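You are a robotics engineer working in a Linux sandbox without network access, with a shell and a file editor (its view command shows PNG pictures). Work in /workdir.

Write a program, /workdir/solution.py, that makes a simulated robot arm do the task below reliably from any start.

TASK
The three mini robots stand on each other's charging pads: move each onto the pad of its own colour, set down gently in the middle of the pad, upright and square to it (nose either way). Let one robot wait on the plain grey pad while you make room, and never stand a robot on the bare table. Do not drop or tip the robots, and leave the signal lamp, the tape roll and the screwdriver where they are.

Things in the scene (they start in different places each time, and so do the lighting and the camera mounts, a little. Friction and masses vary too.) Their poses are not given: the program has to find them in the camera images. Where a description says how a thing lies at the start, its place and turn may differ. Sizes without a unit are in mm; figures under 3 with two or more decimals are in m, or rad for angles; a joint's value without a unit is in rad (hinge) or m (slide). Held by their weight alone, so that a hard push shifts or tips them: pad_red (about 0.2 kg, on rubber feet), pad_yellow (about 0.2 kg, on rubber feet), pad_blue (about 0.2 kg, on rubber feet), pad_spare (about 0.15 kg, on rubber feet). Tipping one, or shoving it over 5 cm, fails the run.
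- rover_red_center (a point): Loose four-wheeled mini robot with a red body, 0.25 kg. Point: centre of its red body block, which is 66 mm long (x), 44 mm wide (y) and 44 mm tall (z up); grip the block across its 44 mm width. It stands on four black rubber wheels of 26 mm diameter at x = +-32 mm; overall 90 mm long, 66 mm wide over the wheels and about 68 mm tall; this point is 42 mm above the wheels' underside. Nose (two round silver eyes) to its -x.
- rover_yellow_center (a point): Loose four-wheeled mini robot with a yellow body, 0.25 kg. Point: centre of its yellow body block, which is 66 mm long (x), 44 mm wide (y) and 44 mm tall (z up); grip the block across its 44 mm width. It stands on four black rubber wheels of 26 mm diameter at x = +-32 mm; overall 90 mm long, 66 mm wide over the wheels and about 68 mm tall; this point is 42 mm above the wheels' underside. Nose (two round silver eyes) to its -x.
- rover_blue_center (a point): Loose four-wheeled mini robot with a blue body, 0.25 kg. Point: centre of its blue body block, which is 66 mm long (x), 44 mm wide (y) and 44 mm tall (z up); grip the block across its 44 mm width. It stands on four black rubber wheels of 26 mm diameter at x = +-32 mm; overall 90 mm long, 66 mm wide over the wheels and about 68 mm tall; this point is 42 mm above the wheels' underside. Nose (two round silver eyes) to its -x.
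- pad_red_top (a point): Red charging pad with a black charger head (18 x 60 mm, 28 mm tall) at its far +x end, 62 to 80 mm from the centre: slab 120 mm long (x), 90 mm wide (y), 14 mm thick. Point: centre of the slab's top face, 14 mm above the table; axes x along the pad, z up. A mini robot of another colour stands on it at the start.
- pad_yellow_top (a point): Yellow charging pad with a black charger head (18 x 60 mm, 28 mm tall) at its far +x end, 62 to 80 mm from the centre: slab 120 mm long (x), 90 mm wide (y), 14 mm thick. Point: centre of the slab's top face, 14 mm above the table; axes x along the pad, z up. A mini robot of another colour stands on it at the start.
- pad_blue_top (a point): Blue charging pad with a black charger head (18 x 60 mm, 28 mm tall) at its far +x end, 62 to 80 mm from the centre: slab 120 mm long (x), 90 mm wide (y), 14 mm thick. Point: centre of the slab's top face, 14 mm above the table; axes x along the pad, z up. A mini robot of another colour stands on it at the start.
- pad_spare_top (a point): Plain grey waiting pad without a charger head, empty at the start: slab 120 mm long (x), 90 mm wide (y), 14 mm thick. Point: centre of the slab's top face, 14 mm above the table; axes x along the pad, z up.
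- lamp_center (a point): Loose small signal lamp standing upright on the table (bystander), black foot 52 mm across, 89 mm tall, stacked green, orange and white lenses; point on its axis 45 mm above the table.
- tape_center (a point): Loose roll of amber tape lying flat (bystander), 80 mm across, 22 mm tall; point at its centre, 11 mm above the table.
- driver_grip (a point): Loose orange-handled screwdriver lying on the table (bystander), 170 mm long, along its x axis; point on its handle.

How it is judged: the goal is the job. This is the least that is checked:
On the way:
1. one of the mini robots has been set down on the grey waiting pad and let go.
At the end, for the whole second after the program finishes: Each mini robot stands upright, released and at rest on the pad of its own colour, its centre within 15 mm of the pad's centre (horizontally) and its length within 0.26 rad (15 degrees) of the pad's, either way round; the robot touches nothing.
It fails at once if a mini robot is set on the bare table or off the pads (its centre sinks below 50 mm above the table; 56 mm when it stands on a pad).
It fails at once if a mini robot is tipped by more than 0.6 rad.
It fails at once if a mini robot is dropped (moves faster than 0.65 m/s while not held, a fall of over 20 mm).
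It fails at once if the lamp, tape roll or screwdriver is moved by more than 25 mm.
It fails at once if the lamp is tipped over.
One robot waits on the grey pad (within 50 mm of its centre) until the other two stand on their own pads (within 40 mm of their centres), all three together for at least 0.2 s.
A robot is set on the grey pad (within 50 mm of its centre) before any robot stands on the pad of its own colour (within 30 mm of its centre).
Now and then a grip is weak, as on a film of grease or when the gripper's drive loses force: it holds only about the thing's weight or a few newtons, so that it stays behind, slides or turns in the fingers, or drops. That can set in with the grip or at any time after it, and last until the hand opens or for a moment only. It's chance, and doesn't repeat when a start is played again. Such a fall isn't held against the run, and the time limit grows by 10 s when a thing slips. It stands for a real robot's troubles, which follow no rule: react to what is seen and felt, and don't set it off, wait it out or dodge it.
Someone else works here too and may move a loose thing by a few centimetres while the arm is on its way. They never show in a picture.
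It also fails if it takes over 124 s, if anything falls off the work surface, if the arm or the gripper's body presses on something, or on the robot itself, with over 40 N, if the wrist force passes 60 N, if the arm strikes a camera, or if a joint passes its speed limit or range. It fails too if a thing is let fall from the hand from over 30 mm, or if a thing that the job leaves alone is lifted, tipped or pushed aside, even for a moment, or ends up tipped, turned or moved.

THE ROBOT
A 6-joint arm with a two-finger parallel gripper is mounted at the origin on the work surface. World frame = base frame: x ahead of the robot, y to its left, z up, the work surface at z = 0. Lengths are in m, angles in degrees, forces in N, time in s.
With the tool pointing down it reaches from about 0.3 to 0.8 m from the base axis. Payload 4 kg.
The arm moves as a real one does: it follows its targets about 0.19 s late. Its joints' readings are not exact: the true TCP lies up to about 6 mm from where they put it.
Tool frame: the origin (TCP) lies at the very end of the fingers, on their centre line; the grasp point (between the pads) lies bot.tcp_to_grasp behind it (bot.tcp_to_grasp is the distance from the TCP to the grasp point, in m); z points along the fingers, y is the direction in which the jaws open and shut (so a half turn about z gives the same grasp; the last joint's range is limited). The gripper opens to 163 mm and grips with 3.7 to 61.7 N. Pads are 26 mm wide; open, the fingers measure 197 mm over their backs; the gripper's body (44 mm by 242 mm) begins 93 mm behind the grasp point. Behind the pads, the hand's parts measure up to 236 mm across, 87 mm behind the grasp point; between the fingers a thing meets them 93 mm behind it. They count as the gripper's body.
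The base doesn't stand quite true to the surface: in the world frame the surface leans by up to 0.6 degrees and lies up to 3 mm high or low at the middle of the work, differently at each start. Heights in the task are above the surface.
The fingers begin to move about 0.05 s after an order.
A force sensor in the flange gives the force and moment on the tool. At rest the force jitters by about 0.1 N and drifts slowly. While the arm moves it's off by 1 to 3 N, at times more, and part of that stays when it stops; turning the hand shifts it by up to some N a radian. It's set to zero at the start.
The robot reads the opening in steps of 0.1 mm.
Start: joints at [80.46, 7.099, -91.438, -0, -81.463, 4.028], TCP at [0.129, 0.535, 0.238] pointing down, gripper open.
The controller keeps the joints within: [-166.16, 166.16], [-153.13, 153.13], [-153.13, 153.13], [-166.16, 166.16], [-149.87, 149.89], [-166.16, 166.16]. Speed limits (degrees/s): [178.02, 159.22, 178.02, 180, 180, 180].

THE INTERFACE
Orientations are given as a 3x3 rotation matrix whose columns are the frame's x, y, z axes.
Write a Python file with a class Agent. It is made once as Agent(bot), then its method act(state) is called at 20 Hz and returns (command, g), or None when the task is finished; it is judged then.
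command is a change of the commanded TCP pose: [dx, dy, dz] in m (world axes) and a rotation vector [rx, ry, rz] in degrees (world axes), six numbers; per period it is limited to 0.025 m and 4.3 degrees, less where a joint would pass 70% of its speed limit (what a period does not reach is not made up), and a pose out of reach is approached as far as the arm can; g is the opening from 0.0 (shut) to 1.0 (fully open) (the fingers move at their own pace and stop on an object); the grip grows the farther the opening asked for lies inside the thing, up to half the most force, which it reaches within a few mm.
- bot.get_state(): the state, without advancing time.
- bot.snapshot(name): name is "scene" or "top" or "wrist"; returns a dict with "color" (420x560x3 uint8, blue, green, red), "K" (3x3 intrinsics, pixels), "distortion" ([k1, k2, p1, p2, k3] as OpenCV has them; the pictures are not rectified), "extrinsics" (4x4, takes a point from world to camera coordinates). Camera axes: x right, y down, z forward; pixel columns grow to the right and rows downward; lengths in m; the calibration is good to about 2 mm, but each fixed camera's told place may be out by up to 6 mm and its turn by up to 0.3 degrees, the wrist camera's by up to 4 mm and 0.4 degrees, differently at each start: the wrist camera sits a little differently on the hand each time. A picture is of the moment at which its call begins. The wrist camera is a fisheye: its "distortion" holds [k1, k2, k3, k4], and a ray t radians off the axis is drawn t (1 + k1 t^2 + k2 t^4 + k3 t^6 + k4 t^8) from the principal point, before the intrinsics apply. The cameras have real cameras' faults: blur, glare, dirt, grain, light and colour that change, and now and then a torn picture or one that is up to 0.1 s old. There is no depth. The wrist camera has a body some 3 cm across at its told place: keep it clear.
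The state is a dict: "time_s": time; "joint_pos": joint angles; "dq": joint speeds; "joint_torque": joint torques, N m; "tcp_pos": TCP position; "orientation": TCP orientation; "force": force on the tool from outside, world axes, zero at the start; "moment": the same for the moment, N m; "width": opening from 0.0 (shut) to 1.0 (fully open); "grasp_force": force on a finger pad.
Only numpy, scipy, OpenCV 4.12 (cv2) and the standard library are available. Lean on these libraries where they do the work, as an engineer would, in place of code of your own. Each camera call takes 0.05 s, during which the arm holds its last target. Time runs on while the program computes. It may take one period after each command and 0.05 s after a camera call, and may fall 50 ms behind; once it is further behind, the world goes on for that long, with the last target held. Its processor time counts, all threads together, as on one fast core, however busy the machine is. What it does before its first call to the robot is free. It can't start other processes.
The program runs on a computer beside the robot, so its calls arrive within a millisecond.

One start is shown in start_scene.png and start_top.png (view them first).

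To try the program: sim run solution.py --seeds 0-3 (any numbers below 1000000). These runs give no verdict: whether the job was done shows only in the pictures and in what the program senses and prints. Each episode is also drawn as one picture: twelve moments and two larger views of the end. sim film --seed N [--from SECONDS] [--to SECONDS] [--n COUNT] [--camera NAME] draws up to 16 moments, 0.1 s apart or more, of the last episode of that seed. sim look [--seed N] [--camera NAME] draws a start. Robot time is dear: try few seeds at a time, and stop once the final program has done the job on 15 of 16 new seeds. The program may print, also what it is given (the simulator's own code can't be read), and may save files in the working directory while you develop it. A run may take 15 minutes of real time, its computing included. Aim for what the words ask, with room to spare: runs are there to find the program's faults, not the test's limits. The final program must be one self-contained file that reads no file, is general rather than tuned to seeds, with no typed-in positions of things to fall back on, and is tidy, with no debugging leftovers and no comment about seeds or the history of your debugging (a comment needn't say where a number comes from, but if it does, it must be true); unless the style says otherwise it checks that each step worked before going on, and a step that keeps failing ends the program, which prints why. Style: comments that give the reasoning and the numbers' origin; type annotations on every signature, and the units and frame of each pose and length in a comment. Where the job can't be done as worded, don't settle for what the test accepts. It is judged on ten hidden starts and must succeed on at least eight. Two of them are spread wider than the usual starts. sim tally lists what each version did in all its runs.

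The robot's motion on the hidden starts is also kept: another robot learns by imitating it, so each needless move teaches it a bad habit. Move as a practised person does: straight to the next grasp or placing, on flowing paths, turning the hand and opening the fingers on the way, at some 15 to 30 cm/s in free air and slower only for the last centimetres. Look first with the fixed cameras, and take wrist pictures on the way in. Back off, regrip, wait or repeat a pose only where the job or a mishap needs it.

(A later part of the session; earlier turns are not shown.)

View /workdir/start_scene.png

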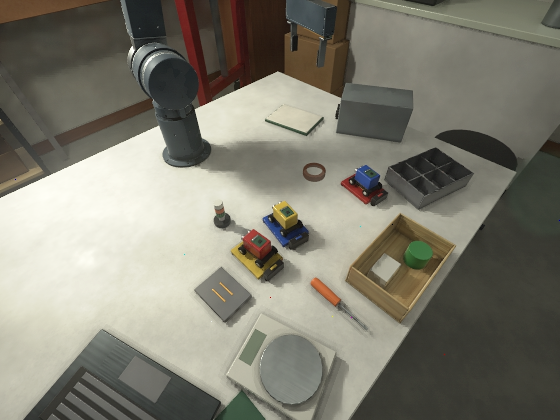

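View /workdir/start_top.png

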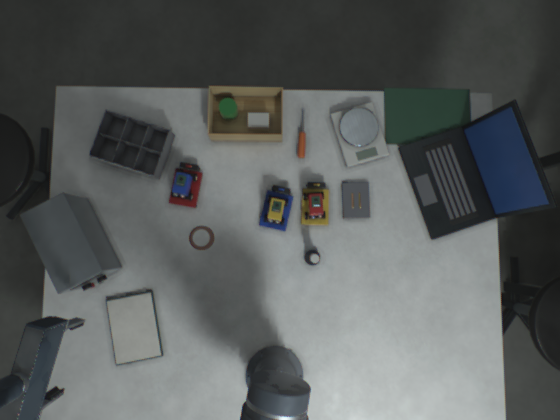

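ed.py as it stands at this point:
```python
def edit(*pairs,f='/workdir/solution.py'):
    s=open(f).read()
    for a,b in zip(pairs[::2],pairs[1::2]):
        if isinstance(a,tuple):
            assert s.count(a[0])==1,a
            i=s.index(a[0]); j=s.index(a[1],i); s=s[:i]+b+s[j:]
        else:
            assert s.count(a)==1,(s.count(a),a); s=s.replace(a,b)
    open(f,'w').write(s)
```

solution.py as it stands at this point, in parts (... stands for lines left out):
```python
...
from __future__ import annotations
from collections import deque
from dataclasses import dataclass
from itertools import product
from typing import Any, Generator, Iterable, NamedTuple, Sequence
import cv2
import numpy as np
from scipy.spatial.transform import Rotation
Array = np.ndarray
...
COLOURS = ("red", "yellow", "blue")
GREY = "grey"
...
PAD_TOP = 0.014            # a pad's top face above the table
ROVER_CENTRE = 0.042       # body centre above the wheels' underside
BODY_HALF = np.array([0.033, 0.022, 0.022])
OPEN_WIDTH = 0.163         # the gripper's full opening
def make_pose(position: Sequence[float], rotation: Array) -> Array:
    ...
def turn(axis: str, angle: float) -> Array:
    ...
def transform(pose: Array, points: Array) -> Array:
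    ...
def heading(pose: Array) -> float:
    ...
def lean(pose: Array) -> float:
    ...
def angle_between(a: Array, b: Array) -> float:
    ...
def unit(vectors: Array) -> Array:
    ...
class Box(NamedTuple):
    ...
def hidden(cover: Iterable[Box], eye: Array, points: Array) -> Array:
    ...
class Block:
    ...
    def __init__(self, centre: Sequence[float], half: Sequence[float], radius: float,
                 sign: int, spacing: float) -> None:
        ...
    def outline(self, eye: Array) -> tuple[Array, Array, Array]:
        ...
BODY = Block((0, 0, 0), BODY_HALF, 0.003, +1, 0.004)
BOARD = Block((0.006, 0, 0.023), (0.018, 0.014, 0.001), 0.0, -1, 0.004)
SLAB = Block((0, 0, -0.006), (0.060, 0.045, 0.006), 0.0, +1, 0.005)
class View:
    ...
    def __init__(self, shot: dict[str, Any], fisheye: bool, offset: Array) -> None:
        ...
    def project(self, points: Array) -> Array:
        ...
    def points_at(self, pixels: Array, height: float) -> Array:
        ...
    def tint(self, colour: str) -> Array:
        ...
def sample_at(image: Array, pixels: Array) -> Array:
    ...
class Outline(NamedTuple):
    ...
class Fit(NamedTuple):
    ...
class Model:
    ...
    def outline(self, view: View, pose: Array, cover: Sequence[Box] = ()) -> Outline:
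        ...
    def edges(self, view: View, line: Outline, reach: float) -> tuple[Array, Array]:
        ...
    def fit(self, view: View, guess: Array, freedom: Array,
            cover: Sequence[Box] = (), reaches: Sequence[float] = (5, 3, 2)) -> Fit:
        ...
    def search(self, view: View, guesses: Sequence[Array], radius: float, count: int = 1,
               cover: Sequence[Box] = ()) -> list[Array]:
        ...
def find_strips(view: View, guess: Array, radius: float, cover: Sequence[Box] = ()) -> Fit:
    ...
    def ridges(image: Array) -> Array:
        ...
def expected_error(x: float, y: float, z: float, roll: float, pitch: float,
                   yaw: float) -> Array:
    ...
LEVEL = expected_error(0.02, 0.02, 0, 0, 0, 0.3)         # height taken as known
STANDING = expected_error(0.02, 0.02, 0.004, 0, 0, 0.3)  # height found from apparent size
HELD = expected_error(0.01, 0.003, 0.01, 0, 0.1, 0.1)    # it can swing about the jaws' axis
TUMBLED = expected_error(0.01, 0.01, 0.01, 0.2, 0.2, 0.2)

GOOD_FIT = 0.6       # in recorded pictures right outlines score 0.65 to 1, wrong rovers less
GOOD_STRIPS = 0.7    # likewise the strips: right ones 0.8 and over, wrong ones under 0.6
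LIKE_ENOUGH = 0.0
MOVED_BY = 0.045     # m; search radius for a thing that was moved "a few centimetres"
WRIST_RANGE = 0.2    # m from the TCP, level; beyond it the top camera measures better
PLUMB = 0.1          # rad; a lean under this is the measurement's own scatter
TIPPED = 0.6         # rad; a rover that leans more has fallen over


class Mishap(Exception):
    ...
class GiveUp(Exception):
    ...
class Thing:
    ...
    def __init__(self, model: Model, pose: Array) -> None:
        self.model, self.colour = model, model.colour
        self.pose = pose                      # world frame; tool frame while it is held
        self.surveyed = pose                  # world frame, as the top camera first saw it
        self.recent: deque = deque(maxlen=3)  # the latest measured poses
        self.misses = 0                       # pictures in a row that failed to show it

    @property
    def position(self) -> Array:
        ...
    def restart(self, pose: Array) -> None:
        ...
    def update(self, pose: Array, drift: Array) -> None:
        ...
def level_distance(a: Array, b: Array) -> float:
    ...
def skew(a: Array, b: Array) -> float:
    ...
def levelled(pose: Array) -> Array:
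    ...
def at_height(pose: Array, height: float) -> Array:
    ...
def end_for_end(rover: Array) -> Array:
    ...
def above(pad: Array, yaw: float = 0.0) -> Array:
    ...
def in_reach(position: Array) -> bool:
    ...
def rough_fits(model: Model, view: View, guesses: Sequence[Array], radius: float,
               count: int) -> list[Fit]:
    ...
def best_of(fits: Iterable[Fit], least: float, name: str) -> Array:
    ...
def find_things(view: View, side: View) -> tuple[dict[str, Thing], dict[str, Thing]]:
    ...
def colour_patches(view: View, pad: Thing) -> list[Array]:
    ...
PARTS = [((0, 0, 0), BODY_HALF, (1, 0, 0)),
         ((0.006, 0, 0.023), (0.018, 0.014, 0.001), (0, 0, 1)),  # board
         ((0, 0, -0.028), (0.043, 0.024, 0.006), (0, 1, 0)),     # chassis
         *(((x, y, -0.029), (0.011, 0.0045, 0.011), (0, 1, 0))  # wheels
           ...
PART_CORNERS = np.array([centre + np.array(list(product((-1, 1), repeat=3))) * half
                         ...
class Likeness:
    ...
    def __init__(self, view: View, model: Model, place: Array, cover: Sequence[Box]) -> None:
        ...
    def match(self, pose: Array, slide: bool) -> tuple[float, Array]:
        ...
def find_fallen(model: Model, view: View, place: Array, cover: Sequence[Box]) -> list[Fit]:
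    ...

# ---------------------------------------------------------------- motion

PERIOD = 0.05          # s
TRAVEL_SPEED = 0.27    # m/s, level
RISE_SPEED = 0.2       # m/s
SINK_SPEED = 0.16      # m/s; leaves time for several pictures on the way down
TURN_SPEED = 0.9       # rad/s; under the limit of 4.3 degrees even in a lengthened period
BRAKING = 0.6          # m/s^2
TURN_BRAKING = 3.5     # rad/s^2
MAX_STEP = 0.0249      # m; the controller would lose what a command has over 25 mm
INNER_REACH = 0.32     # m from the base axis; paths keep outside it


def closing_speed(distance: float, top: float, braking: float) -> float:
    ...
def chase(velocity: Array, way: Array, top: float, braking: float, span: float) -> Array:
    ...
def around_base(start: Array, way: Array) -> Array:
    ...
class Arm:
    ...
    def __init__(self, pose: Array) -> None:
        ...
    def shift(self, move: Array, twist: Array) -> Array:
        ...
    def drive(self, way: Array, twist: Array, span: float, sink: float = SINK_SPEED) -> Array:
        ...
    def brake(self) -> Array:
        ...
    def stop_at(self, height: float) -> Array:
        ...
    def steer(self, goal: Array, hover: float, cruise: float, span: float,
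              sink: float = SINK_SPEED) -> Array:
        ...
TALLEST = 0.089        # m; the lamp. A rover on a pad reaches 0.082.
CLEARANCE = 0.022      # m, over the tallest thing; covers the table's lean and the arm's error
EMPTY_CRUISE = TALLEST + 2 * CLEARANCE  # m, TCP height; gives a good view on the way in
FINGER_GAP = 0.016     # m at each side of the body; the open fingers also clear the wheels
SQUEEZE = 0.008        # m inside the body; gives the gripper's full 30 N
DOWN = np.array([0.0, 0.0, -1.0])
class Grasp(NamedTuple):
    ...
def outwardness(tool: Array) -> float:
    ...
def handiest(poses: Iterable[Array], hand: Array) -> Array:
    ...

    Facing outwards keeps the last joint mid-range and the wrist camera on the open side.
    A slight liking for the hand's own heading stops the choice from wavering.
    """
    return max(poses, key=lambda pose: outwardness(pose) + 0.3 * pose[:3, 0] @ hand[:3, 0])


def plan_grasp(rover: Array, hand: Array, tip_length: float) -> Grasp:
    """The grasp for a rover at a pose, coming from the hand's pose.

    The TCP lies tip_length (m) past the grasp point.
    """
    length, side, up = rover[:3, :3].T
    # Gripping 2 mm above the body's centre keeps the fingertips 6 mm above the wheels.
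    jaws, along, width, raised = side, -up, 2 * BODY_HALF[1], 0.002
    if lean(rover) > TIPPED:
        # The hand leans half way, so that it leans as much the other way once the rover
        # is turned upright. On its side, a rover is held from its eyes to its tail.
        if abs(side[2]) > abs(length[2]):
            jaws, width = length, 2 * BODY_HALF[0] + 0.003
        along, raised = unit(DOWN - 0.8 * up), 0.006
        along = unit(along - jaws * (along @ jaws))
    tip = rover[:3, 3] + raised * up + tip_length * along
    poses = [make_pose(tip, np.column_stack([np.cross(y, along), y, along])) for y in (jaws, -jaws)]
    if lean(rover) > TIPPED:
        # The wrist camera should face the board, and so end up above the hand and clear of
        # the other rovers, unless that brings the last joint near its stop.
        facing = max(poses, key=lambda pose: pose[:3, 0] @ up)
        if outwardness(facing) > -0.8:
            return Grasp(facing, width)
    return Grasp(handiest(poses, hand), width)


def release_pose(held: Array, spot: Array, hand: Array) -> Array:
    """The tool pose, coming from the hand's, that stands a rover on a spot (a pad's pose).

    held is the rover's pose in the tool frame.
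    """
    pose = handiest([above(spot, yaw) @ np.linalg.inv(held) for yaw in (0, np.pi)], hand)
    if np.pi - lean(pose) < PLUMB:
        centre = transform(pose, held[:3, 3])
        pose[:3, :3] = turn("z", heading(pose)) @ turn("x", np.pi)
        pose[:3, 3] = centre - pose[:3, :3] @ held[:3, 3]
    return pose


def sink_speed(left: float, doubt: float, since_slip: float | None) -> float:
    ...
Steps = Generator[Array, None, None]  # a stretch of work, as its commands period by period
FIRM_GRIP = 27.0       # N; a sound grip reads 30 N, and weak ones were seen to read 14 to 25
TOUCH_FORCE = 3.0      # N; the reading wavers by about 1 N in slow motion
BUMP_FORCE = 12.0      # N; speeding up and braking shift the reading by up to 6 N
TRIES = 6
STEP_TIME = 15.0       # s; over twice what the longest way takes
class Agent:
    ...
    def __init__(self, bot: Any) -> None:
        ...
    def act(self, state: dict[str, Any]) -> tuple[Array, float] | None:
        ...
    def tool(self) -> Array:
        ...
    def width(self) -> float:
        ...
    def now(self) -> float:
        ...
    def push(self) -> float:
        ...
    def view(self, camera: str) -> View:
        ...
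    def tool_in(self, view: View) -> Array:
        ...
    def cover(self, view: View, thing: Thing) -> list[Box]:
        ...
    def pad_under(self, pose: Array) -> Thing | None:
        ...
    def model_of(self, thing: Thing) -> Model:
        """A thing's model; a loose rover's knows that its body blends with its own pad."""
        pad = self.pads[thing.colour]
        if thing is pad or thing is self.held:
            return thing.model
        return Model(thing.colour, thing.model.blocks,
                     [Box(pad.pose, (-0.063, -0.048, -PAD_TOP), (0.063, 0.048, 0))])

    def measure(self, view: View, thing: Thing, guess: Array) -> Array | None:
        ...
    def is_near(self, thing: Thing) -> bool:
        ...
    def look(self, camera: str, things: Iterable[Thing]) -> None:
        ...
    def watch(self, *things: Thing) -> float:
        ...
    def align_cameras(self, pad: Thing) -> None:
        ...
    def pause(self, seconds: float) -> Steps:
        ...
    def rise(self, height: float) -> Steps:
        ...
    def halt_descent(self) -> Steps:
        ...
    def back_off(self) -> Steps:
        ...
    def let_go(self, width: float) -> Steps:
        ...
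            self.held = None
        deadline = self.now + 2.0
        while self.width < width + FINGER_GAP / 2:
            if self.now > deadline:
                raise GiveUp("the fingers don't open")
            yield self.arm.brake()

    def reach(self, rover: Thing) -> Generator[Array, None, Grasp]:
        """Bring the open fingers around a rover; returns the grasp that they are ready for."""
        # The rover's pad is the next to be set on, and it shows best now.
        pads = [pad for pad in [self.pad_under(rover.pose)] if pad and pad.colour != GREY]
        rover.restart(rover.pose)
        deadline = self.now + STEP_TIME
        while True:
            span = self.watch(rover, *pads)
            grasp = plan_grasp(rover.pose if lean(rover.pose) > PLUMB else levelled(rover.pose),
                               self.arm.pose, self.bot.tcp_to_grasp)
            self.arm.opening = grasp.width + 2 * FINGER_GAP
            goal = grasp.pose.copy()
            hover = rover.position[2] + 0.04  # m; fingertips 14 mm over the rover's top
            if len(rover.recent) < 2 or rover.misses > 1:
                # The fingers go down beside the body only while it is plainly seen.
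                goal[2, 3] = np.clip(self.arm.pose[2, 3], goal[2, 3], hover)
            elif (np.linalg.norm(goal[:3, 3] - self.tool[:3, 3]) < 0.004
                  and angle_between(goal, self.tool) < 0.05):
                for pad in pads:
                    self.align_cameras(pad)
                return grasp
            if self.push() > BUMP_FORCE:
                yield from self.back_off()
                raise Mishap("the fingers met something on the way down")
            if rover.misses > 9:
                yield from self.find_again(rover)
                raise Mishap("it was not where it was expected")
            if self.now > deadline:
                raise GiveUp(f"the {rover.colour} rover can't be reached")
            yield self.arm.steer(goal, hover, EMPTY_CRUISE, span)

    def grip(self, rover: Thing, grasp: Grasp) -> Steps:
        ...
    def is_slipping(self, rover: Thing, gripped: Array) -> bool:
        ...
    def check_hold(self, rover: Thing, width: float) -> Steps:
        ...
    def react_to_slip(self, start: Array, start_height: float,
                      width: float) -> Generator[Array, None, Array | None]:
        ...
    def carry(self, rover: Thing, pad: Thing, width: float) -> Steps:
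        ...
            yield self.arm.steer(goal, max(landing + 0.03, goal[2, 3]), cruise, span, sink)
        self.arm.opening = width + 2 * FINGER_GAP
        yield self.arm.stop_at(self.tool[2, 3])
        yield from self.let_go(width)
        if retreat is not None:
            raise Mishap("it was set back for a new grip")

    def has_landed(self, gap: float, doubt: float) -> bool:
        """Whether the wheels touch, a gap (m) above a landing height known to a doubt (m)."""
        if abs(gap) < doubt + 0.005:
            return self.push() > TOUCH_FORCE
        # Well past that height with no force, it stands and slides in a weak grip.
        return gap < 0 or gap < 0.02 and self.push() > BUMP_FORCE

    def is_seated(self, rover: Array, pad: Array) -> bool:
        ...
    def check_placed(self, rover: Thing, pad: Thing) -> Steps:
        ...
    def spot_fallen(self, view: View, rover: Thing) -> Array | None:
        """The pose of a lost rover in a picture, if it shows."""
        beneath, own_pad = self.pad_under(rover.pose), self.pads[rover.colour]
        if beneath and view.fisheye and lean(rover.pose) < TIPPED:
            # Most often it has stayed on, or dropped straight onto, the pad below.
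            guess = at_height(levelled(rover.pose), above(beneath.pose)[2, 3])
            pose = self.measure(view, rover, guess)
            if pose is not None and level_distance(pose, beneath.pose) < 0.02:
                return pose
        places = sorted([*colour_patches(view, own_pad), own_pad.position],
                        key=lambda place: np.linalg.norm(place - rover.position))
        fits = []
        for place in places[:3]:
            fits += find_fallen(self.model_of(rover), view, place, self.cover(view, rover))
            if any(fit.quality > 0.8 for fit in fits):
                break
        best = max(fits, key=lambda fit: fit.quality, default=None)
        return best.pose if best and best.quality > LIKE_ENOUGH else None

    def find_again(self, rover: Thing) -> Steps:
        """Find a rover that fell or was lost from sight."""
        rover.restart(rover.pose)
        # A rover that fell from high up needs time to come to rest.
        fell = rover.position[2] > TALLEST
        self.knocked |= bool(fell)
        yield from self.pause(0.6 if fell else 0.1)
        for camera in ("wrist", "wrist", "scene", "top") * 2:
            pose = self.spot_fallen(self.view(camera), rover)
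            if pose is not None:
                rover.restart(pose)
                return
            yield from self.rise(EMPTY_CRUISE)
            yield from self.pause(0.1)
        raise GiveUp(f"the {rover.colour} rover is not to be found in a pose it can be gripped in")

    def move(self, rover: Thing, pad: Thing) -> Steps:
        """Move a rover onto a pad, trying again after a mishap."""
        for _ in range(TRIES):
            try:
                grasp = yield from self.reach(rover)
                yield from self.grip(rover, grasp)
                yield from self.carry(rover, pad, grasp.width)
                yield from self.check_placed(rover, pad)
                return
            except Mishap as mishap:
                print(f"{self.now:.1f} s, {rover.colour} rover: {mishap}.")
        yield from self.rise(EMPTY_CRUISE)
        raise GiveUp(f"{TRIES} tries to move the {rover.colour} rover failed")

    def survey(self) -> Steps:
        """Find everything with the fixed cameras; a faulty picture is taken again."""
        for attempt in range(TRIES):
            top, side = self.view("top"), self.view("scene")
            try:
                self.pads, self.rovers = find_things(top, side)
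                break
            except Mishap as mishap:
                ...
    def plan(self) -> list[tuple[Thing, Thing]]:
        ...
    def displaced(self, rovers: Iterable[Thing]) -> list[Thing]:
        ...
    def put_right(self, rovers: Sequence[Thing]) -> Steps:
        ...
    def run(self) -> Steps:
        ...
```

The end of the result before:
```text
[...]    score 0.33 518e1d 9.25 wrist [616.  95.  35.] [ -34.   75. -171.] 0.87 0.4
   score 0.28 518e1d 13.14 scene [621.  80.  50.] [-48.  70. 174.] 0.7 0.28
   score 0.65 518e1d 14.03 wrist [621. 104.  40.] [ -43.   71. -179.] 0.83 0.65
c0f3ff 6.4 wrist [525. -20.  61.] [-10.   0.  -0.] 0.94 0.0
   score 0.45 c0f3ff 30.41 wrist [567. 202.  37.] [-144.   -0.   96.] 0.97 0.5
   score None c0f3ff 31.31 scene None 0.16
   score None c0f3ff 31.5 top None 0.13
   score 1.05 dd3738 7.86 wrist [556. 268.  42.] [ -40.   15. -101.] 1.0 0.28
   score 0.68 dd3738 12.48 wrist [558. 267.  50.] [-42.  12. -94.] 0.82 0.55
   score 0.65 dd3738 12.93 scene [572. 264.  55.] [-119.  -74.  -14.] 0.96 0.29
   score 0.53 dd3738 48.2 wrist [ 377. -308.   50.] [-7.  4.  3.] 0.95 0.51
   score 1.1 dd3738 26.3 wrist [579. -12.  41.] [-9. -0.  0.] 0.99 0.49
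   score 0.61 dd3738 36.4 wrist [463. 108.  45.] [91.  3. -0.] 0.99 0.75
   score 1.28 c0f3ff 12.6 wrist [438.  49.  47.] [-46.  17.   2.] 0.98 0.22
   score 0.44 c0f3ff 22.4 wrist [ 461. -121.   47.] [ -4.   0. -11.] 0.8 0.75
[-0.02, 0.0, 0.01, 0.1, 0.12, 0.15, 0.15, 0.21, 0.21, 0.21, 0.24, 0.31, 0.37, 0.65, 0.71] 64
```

```bash
cd /workdir; python3 - <<'E'
from ed import edit
edit("LIKE_ENOUGH = 0.0\n","LIKE_ENOUGH = 0.3    # likewise fallen rovers: mostly over 0.4, and a bare pad mostly under 0.2\n",
"                     [Box(pad.pose, (-0.063, -0.048, -PAD_TOP), (0.063, 0.048, 0))])","                     [Box(pad.pose, (-0.066, -0.051, -PAD_TOP), (0.066, 0.051, 0))])  # 6 mm to spare",
'''        places = sorted([*colour_patches''','''        if view.fisheye and self.is_near(own_pad):
            # The rover is told from its own pad by that pad's pose, and may have shoved it.
            pose = self.measure(view, own_pad, own_pad.pose)
            if pose is not None:
                own_pad.restart(at_height(pose, own_pad.position[2]))
        places = sorted([*colour_patches''',
('    def find_again(','    def move('),'''    def find_again(self, rover: Thing) -> Steps:
        """Find a rover that fell or was lost from sight."""
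        rover.restart(rover.pose)
        if rover.position[2] > TALLEST + 0.01:
            # It fell from high up. The hand has run on and may hide it; by the time the
            # hand is back, the rover has come to rest.
            self.knocked = True
            yield from self.go_to_lookout(rover.position)
        else:
            yield from self.pause(0.1)
        for camera in ("wrist", "wrist", "scene", "top") * 2:
            pose = self.spot_fallen(self.view(camera), rover)
            if pose is not None:
                rover.restart(pose)
                return
            yield from self.go_to_lookout(rover.position)
        raise GiveUp(f"the {rover.colour} rover is not to be found in a pose it can be gripped in")

    def go_to_lookout(self, place: Array) -> Steps:
        """Bring the hand, plumb, to where the wrist camera overlooks a place (m, world)."""
        # From 60 mm short of the place, the hand hides nothing within 0.1 m of it.
        yaw = heading(self.arm.pose)
        goal = make_pose(place - 0.06 * turn("z", yaw)[:, 0], turn("z", yaw) @ turn("x", np.pi))
        height = goal[2, 3] = EMPTY_CRUISE + 0.02
        deadline = self.now + STEP_TIME
        yield from self.pause(PERIOD)
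        while np.linalg.norm(goal[:3, 3] - self.tool[:3, 3]) > 0.004 or self.arm.spin.any() and (
                angle_between(goal, self.tool) > 0.02):
            if self.now > deadline:
                raise GiveUp("the place where a rover was lost can't be reached")
            yield self.arm.steer(goal, height, height, PERIOD)

''',
" or self.arm.spin.any() and (\n                angle_between(goal, self.tool) > 0.02):",'''
               or angle_between(goal, self.tool) > 0.02):''',"        while np.linalg.norm(goal[:3, 3] - self.tool[:3, 3]) > 0.004","        while (np.linalg.norm(goal[:3, 3] - self.tool[:3, 3]) > 0.004",
('def plan_grasp(','    tip = rover'),'''def plan_grasp(rover: Array, endwise: bool, hand: Array, tip_length: float) -> Grasp:
    """The grasp for a rover at a pose, coming from the hand's pose.

    It is across the body, or endwise from the eyes to the tail. The TCP lies tip_length (m)
    past the grasp point.
    """
    length, side, up = rover[:3, :3].T
    # Gripping 2 mm above the body's centre keeps the fingertips 6 mm above the wheels.
    jaws, along, width, raised = side, -up, 2 * BODY_HALF[1], 0.002
    if lean(rover) > TIPPED:
        # The jaws must close level. The hand leans about half way, so that it leans as
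        # much the other way once the rover is turned upright.
        endwise = abs(side[2]) > abs(length[2])
        along, raised = DOWN - 0.8 * up, 0.006
    if endwise:
        jaws, width, raised = length, 2 * BODY_HALF[0] + 0.003, 0.006  # the eyes stand proud
    along = unit(along - jaws * (along @ jaws))
''',
'def release_pose(','''def finger_room(grasp: Grasp, others: Iterable[Array]) -> float:
    """The least room (m) between the open fingers and the bodies of rovers at other poses."""
    # The fingers' backs, 17 mm thick, from the tips up to a neighbour's height.
    back = grasp.width / 2 + FINGER_GAP + 0.017
    corners = transform(grasp.pose, np.array(list(product((-0.013, 0.013), (-back, back),
                                                          (0, -0.05)))))
    return min(float((np.abs(transform(np.linalg.inv(other), corners)[:, :2])
                      - BODY_HALF[:2]).max(1).min()) for other in others)


def release_pose(''',
('    def reach(','    def grip('),'''    def grasp_for(self, rover: Thing, endwise: bool) -> Grasp:
        """The grasp for a rover as it is now thought to lie."""
        pose = rover.pose if lean(rover.pose) > PLUMB else levelled(rover.pose)
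        return plan_grasp(pose, endwise, self.arm.pose, self.bot.tcp_to_grasp)

    def reach(self, rover: Thing) -> Generator[Array, None, Grasp]:
        """Bring the open fingers around a rover; returns the grasp that they are ready for."""
        pad = self.pad_under(rover.pose)
        # A rover that has fallen off its place may lie close to anything.
        astray = not pad or level_distance(pad.pose, rover.pose) > 0.025 or lean(rover.pose) > PLUMB
        others = [other.pose for other in self.rovers.values() if other is not rover]
        across, lengthways = (finger_room(self.grasp_for(rover, endwise), others)
                              for endwise in (False, True))
        # It is gripped endwise if a neighbour, or something just felt, is in the way.
        endwise = bool(astray and (across < min(0.006, lengthways)) != (rover.bumps % 2 == 1))
        # The rover's pad is the next to be set on, and it shows best now.
        pads = [] if astray or pad.colour == GREY else [pad]
        rover.restart(rover.pose)
        deadline = self.now + STEP_TIME
        while True:
            span = self.watch(rover, *pads)
            grasp = self.grasp_for(rover, endwise)
            self.arm.opening = grasp.width + 2 * FINGER_GAP
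            goal = grasp.pose.copy()
            hover = rover.position[2] + 0.04  # m; fingertips 14 mm over the rover's top
            if len(rover.recent) < 2 or rover.misses > 1:
                # The fingers go down beside the body only while it is plainly seen.
                goal[2, 3] = np.clip(self.arm.pose[2, 3], goal[2, 3], hover)
            elif (np.linalg.norm(goal[:3, 3] - self.tool[:3, 3]) < 0.004
                  and angle_between(goal, self.tool) < 0.05):
                if pads:
                    self.align_cameras(pad)
                return grasp
            feeling = astray and self.tool[2, 3] < TALLEST + 0.01
            if self.push() > (BUMP_FORCE / 2 if feeling else BUMP_FORCE):
                rover.bumps += 1
                yield from self.back_off()
                yield from self.find_again(rover)
                raise Mishap("the hand met something on the way down")
            if rover.misses > 9:
                yield from self.find_again(rover)
                raise Mishap("it was not where it was expected")
            if self.now > deadline:
                raise GiveUp(f"the {rover.colour} rover can't be reached")
            sink = closing_speed(self.arm.pose[2, 3] - TALLEST - 0.015, SINK_SPEED, BRAKING)
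            yield self.arm.steer(goal, max(hover, TALLEST + 0.01) if astray else hover, EMPTY_CRUISE,
                                 span, max(sink, FEEL_SPEED) if astray else SINK_SPEED)

''',
"        self.misses = 0                       # pictures in a row that failed to show it\n","        self.misses = 0                       # pictures in a row that failed to show it\n        self.bumps = 0                        # times the hand met something on its way to it\n",
"TURN_SPEED = 0.9 ","FEEL_SPEED = 0.022     # m/s, downwards; slow enough to stop at some 30 N on a hard thing\nTURN_SPEED = 0.9 ",
"            if pose is not None and level_distance(pose, beneath.pose) < 0.02:","            if pose is not None and level_distance(pose, beneath.pose) < 0.015:")
E
python3 - <<'E'
s=open('/workdir/dbg.txt').read()
s=s.replace("    def find_again(s,rover):\n        yield from super().find_again(rover)\n","    def find_again(s,rover):\n        yield from super().find_again(rover)\n")
s=s.replace("    def has_landed","    def grip(s,rover,grasp):\n        if grasp.width>.05: print('endwise')\n        yield from super().grip(rover,grasp)\n    def has_landed")
open('/workdir/dbg.txt','w').write(s)
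E
cat solution.py dbg.txt drop.txt > devdrop.py; sim run devdrop.py --seeds 11-14 | grep -v "drawn\|printed\|hold is weak\|slipped out"
```

```text
seed 11: ran (31.4 s, 1.9 s of it while the program computed)
  peaks (forces smoothed over 0.04 s; joint_speed as a share of its limit): {'wrist_N': 4.05, 'joint_speed': 0.51}
    6.2 FORCED DROP [627. -50. 148.]
    8.6 found [679.  17.  53.] [ 111.   62. -176.] scene
    Giving up: the grey pad can't be reached.
    id 518e1d t 29.8833
seed 12: ran (45.44 s, 1.64 s of it while the program computed)
  peaks (forces smoothed over 0.04 s; joint_speed as a share of its limit): {'wrist_N': 7.19, 'joint_speed': 0.37}
    5.2 FORCED DROP [500.  25. 148.]
    6.6 found [511.  36.  53.] [  7.  -0. -14.] wrist
    12.6 blue on grey: [0.7 0.3] skew 0.4 gap 4.2/4 v 8 push 4 max 16 seen 0.01 side True
    16.0 FORCED DROP [440.   6. 153.]
    17.3 found [429.  51.  53.] [-32.   3.  17.] wrist
    23.9 red on red: [-1.   0.6] skew 0.1 gap 0.6/3 v 11 push 4 max 9
    27.3 FORCED DROP [543. 149. 154.]
    28.9 found [657.   3.  29.] [-42.  -1. 100.] wrist
    Giving up: the yellow rover can't be reached.
    id c0f3ff t 43.8917
seed 13: stopped at 68.98 s: the arm or the gripper's body pressed on something with over 40 N (68.98 s, 3.11 s of it while the program computed)
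  peaks (forces smoothed over 0.04 s; joint_speed as a share of its limit): {'wrist_N': 48.44, 'joint_speed': 0.48}
    6.2 FORCED DROP [529.  43. 150.]
    7.8 found [530.  59.  45.] [-8.  2. -1.] wrist
    15.0 red on grey: [0.8 0.1] skew 0.2 gap 3.2/6 v 19 push 6 max 22 seen 0.00 side True
    18.0 FORCED DROP [499. 118. 148.]
    19.6 found [506.   3.  45.] [-47.   1.  -1.] wrist
    26.8 yellow on yellow: [-0.1  0.1] skew 0.6 gap 0.3/3 v 10 push 5 max 13
    31.4 FORCED DROP [476. 153. 143.]
    32.8 found [467. 172.  60.] [20.  0.  0.] wrist
    36.0 blue on blue: [ 0.6 -0.1] skew 0.3 gap -0.1/3 v 8 push 10 max 13
    41.2 FORCED DROP [ 401. -154.  153.]
    42.6 found [ 395. -160.   30.] [ -4.   4. -83.] wrist
    47.0 found [ 400. -169.   42.] [171.  -7. 113.] wrist
    47.0 s, red rover: the hand met something on the way down.
    53.8 found [-167.  129.   53.] [104.   2. -11.] wrist
    53.8 s, red rover: it was not where it was expected.
    58.5 found [-546.  425.   47.] [-151.  -76.   14.] wrist
    58.5 s, red rover: it was not where it was expected.
    63.3 found [1187. -793.   -3.] [38.  1. 92.] wrist
    63.3 s, red rover: it was not where it was expected.
seed 14: ran (66.05 s, 7.2 s of it while the program computed)
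  peaks (forces smoothed over 0.04 s; joint_speed as a share of its limit): {'wrist_N': 24.26, 'joint_speed': 0.45}
    6.8 FORCED DROP [634. 106. 153.]
    9.1 found [634. 219.  47.] [ 9.  1. 15.] scene
    16.4 blue on grey: [0.6 0.7] skew 0.1 gap -0.1/4 v 7 push 5 max 7 seen 0.02 side True
    20.2 FORCED DROP [602. -78. 152.]
    21.6 found [641. -80.  47.] [ 17.  14. -13.] wrist
    28.7 red on red: [0.3 0. ] skew 0.0 gap 0.5/3 v 9 push 5 max 8
    32.2 FORCED DROP [ 530. -114.  152.]
    33.7 found [ 544. -157.   28.] [-176.   -1.  -86.] wrist
    43.6 found [ 545. -150.   24.] [  3.  -5. 105.] wrist
    43.6 s, yellow rover: the hand met something on the way down.
    48.1 found [ 541. -151.   17.] [11.  9. 90.] wrist
    48.1 s, yellow rover: the hand met something on the way down.
    52.8 found [ 548. -149.   23.] [ 22. -10.  95.] wrist
    52.8 s, yellow rover: the hand met something on the way down.
    55.3 found [ 543. -147.   28.] [ 22.  -2. 104.] wrist
    55.3 s, yellow rover: the hand met something on the way down.
    63.6 found [ 545. -151.   20.] [22. 10. 93.] wrist
    63.6 s, yellow rover: the hand met something on the way down.
    Giving up: 6 tries to move the yellow rover failed.
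    id c45512 t 63.6
4 run
```

```bash
cd /workdir; cat > j.py <<'E'
import pickle,sys,numpy as np
from solution import *
np.set_printoptions(precision=0,suppress=True,linewidth=200)
L,I,M=pickle.load(open(f'data/r_{sys.argv[1]}.pkl','rb'))
for st,P,o,c in L[::8]:
    if float(sys.argv[2])<st['time_s']<float(sys.argv[3]):
        T=make_pose(st['tcp_pos'],st['orientation'])
        print(f"{st['time_s']:.1f}",st['joint_pos'],P[:3,3]*1e3,T[:3,3]*1e3,round(np.degrees(angle_between(P,T))),'z',T[:3,2]*100,'x',T[:3,0]*100,round(st['width']*163),st['force'])
E
python3 j.py 518e1d 8.5 24; python3 j.py c0f3ff 28.5 37;python3 j.py c45512 33.5 44; python3 an.py c45512 m 38 43.7 | awk 'NR%3==0'; python3 an.py c45512 i 33.6 44
```

View /workdir/m.png

```text
9.5 [  7.   9. -99.   2. -75.   1.] [593.  29. 153.] [523.  37. 156.] 14 z [  -5.    3. -100.] x [99.  9. -5.] 76 [-3.  2. -1.]
10.1 [ -2.  42. -57.  13. -95.  18.] [678.  21. 131.] [658.  21. 150.] 15 z [-24.  23. -94.] x [ 90. -32. -31.] 76 [1. 2. 2.]
10.7 [  -8.   54.  -47.   26. -101.   41.] [677.  28.  99.] [677.  22. 104.] 15 z [-29.  48. -83.] x [ 57. -61. -55.] 76 [0. 1. 2.]
11.3 [ -13.   55.  -50.   37. -100.   57.] [679.  25.  89.] [678.  26.  96.] 2 z [-23.  66. -71.] x [ 23. -67. -70.] 76 [ 2. -0.  1.]
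11.9 [-13.  57. -49.  38. -99.  54.] [678.  27.  76.] [679.  25.  81.] 1 z [-22.  68. -70.] x [ 25. -65. -72.] 76 [1. 0. 1.]
12.5 [-13.  57. -50.  38. -99.  53.] [677.  29.  63.] [677.  28.  71.] 1 z [-23.  67. -70.] x [ 26. -65. -71.] 76 [1. 0. 1.]
13.1 [-12.  58. -50.  37. -97.  53.] [677.  30.  50.] [678.  30.  55.] 2 z [-23.  66. -72.] x [ 26. -67. -70.] 76 [0. 1. 1.]
13.7 [-13.  60. -50.  38. -97.  53.] [677.  33.  36.] [678.  31.  42.] 2 z [-23.  68. -69.] x [ 25. -65. -72.] 76 [1. 0. 0.]
14.3 [-14.  62. -49.  40. -98.  53.] [678.  34.  23.] [676.  33.  29.] 2 z [-23.  71. -67.] x [ 22. -63. -74.] 76 [1. 1. 1.]
14.8 [-14.  61. -51.  41. -96.  54.] [678.  34.  23.] [677.  34.  22.] 0 z [-20.  72. -66.] x [ 18. -63. -75.] 45 [2. 0. 0.]
15.4 [-14.  57. -51.  41. -98.  56.] [674.  37. 126.] [679.  34.  74.] 2 z [-20.  72. -66.] x [ 18. -64. -75.] 44 [ 1.  0. -3.]
16.0 [ -9.  31. -76.  36. -87.  49.] [559. 129. 154.] [621.  80. 157.] 15 z [ -9.  61. -79.] x [ 41. -70. -59.] 44 [ 1.  1. -1.]
16.6 [   9.   -3. -113.   24.  -58.   45.] [503. 178. 154.] [515. 166. 158.] 15 z [ 19.  38. -91.] x [ 70. -70. -15.] 44 [-3.  3. -2.]
17.2 [  24.  -21. -134.   -4.  -34.   57.] [502. 175. 154.] [504. 172. 155.] 15 z [ 52.  19. -83.] x [ 77. -54.  35.] 44 [-5.  2. -5.]
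17.8 [  29.  -26. -150.  -53.  -18.   93.] [503. 175.  87.] [510. 164. 145.] 26 z [ 72.  12. -68.] x [ 67. -38.  64.] 44 [-6.  3. -6.]
18.4 [  22.  -23. -153. -103.  -14.  134.] [502. 175.  62.] [528. 163. 142.] 30 z [ 81.   8. -59.] x [ 58. -29.  76.] 44 [-7.  3. -7.]
19.0 [  20.  -20. -153. -119.  -13.  147.] [502. 175.  55.] [528. 165. 129.] 28 z [ 81.   9. -58.] x [ 58. -27.  77.] 44 [-7.  3. -6.]
19.6 [  19.  -19. -153. -124.  -13.  152.] [502. 175.  48.] [526. 165. 118.] 29 z [ 81.   9. -59.] x [ 58. -27.  76.] 44 [-6.  3. -7.]
20.2 [  18.  -18. -153. -130.  -13.  157.] [502. 175.  41.] [524. 164. 109.] 29 z [ 80.   8. -59.] x [ 59. -27.  76.] 44 [-6.  3. -7.]
20.8 [  18.  -17. -153. -133.  -13.  160.] [502. 175.  41.] [524. 163. 104.] 29 z [ 80.   8. -59.] x [ 59. -27.  76.] 44 [-7.  3. -7.]
21.4 [  18.  -17. -153. -133.  -13.  160.] [502. 175.  41.] [526. 164. 107.] 28 z [ 81.   8. -59.] x [ 58. -27.  77.] 44 [-7.  3. -7.]
22.0 [  18.  -17. -153. -133.  -13.  160.] [502. 175.  41.] [526. 164. 108.] 29 z [ 81.   8. -59.] x [ 58. -27.  76.] 44 [-7.  3. -7.]
22.6 [  18.  -17. -153. -133.  -13.  160.] [502. 175.  41.] [526. 164. 107.] 29 z [ 81.   8. -59.] x [ 59. -27.  76.] 44 [-6.  3. -7.]
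23.2 [  18.  -17. -153. -133.  -13.  160.] [502. 175.  41.] [526. 164. 107.] 29 z [ 81.   8. -59.] x [ 59. -27.  76.] 44 [-6.  2. -7.]
23.8 [  18.  -17. -153. -132.  -13.  160.] [502. 175.  41.] [526. 164. 107.] 29 z [ 81.   8. -59.] x [ 58. -27.  76.] 44 [-6.  3. -7.]
28.6 [  13.   -2. -111.   -0.  -71.   25.] [462.  82. 153.] [467.  66. 154.] 0 z [   0.    0. -100.] x [ 98. -22.   0.] 76 [1. 2. 0.]
29.3 [  15.   -2. -111.   -0.  -71.   28.] [482.  76. 153.] [461.  83. 153.] 7 z [   0.    0. -100.] x [ 97. -22.   0.] 88 [1. 3. 0.]
29.8 [  4.  11. -97.   9. -73.  33.] [609.  23. 153.] [546.  51. 154.] 13 z [ -2.  14. -99.] x [ 85. -52.  -9.] 101 [2. 3. 1.]
30.4 [ -5.  27. -78.  19. -78.  42.] [640.  20. 153.] [646.  11. 151.] 10 z [  0.  32. -95.] x [ 62. -74. -25.] 101 [2. 2. 1.]
31.0 [ -8.  21. -87.  26. -70.  12.] [644.  16. 150.] [642.  19. 151.] 3 z [ 13.  40. -91.] x [ 88. -46.  -7.] 101 [1. 3. 0.]
31.6 [-11.  22. -86.  31. -72.  27.] [644.  22. 150.] [643.  17. 149.] 8 z [ 14.  48. -87.] x [ 69. -67. -26.] 101 [2. 2. 3.]
32.2 [-12.  22. -88.  36. -71.  18.] [644.  25. 150.] [644.  26. 149.] 13 z [ 17.  53. -83.] x [ 76. -60. -22.] 101 [2. 2. 1.]
32.8 [-15.  21. -90.  41. -69. -18.] [644.  20. 134.] [644.  22. 144.] 13 z [ 23.  57. -79.] x [ 97. -24.  10.] 101 [0. 3. 2.]
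33.4 [-16.  23. -91.  43. -69. -29.] [644.  15. 134.] [643.  17. 134.] 12 z [ 24.  60. -77.] x [ 97. -13.  20.] 101 [-0.  3.  2.]
34.0 [-16.  23. -90.  43. -70.   1.] [644.  25. 134.] [642.  17. 133.] 13 z [ 23.  60. -76.] x [ 85. -51. -14.] 101 [2. 3. 2.]
34.6 [-16.  23. -90.  45. -70.   9.] [644.  31. 134.] [645.  30. 136.] 12 z [ 23.  62. -75.] x [ 78. -58. -24.] 101 [2. 3. 2.]
35.2 [-18.  25. -90.  49. -72. -25.] [643.  24. 134.] [642.  30. 133.] 13 z [ 23.  68. -70.] x [ 97. -24.   8.] 101 [1. 3. 1.]
35.8 [-18.  28. -88.  49. -73. -47.] [643.  18. 132.] [641.  24. 117.] 9 z [ 21.  69. -69.] x [95.  4. 32.] 101 [1. 3. 1.]
36.4 [-19.  26. -88.  48. -74. -19.] [641.  24. 133.] [644.  18. 135.] 8 z [ 22.  68. -70.] x [ 95. -30.   0.] 101 [-0.  2.  1.]
37.0 [-18.  25. -90.  48. -72.   3.] [642.  32. 133.] [644.  26. 134.] 2 z [ 23.  67. -71.] x [ 80. -54. -25.] 101 [2. 2. 2.]
33.5 [  -1.   -0. -109.    0.  -71.   -8.] [475. -53. 153.] [481. -49. 156.] 0 z [   0.    0. -100.] x [99. 12.  0.] 76 [-2.  1. -0.]
34.4 [  -5.    3. -106.    2.  -73.   -6.] [ 517. -132.  153.] [486. -71. 155.] 14 z [  -2.    3. -100.] x [100.   2.  -2.] 101 [1. 2. 1.]
35.0 [-22.  19. -89.  14. -81.   1.] [ 530. -144.  139.] [ 531. -160.  144.] 14 z [ -3.  28. -96.] x [ 89. -42. -15.] 101 [-0.  2. -0.]
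35.6 [-26.  28. -83.  23. -87.  23.] [ 536. -140.  103.] [ 533. -143.  117.] 15 z [ -8.  48. -87.] x [ 57. -70. -43.] 101 [0. 2. 1.]
36.2 [-32.  37. -78.  35. -93.  42.] [ 543. -131.   99.] [ 541. -138.   99.] 14 z [ -3.  70. -71.] x [ 15. -70. -70.] 101 [-1.  2.  0.]
36.8 [-38.  33. -87.  47. -87.  42.] [ 543. -149.   99.] [ 543. -137.   99.] 10 z [ 21.  76. -61.] x [  2. -63. -78.] 101 [1. 5. 1.]
37.4 [-33.  39. -76.  36. -94.  46.] [ 543. -145.   87.] [ 544. -148.   92.] 3 z [ -1.  72. -70.] x [  6. -70. -72.] 101 [1. 2. 1.]
38.0 [-32.  40. -76.  35. -93.  45.] [ 544. -147.   74.] [ 543. -144.   79.] 2 z [ -4.  69. -72.] x [  9. -71. -69.] 101 [1. 2. 1.]
38.6 [-33.  38. -79.  37. -89.  44.] [ 543. -146.   61.] [ 545. -148.   70.] 3 z [  2.  70. -72.] x [  6. -72. -69.] 101 [1. 2. 2.]
39.2 [-32.  41. -77.  34. -90.  41.] [ 541. -142.   48.] [ 543. -144.   55.] 4 z [ -4.  68. -73.] x [ 13. -72. -68.] 101 [1. 2. 2.]
39.8 [-31.  43. -76.  34. -91.  39.] [ 541. -140.   36.] [ 540. -141.   43.] 4 z [ -7.  69. -72.] x [ 16. -70. -69.] 101 [1. 2. 1.]
40.4 [-31.  43. -77.  33. -89.  45.] [ 543. -144.   23.] [ 543. -142.   31.] 2 z [ -6.  67. -74.] x [  6. -73. -68.] 101 [0. 3. 0.]
40.9 [-32.  43. -77.  34. -90.  42.] [ 540. -142.   52.] [ 539. -141.   32.] 1 z [ -5.  69. -72.] x [  9. -71. -70.] 101 [ 0.  2. -0.]
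41.8 [-32.  42. -76.  34. -92.  43.] [ 540. -142.   58.] [ 540. -142.   56.] 0 z [ -6.  69. -72.] x [ 11. -71. -69.] 101 [ 1.  2. -0.]
42.2 [-32.  39. -76.  34. -94.  44.] [ 539. -136.  126.] [ 540. -142.   84.] 2 z [ -6.  69. -72.] x [ 11. -71. -70.] 101 [ 0.  2. -1.]
42.6 [-25.  25. -84.  28. -89.  52.] [532. -89. 153.] [ 538. -112.  147.] 12 z [ -5.  54. -84.] x [ 12. -83. -55.] 101 [-1.  1.  1.]
43.0 [-13.  12. -94.  12. -78.  66.] [532. -86. 153.] [533. -87. 159.] 10 z [ -2.  22. -98.] x [ 14. -96. -22.] 101 [-0.  1.  1.]
43.4 [ -6.   8. -99.   1. -72.  75.] [532. -86. 153.] [533. -84. 159.] 1 z [   0.    2. -100.] x [ 15. -99.  -2.] 101 [ 1.  2. -1.]
38.33 wrist tcp [ 543.8 -145.7   74.3] rover yellow   [ 543.3 -149.2   29.9] [  3.   -3.4 104.7] 
38.77 wrist tcp [ 544.  -147.6   65.1] rover yellow   [ 542.  -146.    25.7] [  7.1  -2.1 100.8] 
39.23 wrist tcp [ 542.8 -143.7   55. ] rover yellow   [ 540.9 -144.6   26.4] [ 11.1  -6.1 104.8] MISS
39.67 wrist tcp [ 541.  -140.4   44.3] rover yellow   [ 538.7 -141.1   23.9] [ 13.   -2.2 103.4] 
40.12 wrist tcp [ 541.2 -140.    37.9] rover yellow   [ 543.3 -145.8   27.5] [  3.9  -1.  101.8] 
40.58 wrist tcp [ 544.6 -143.6   28.2] rover yellow   [ 540.7 -145.3   29.6] [ 10.9  -3.3 108.3] 
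43.58 wrist tcp [532.2 -85.9 154.8] rover yellow   [ 541.8 -152.1   20.5] [ 2.5  9.8 96.1]
```

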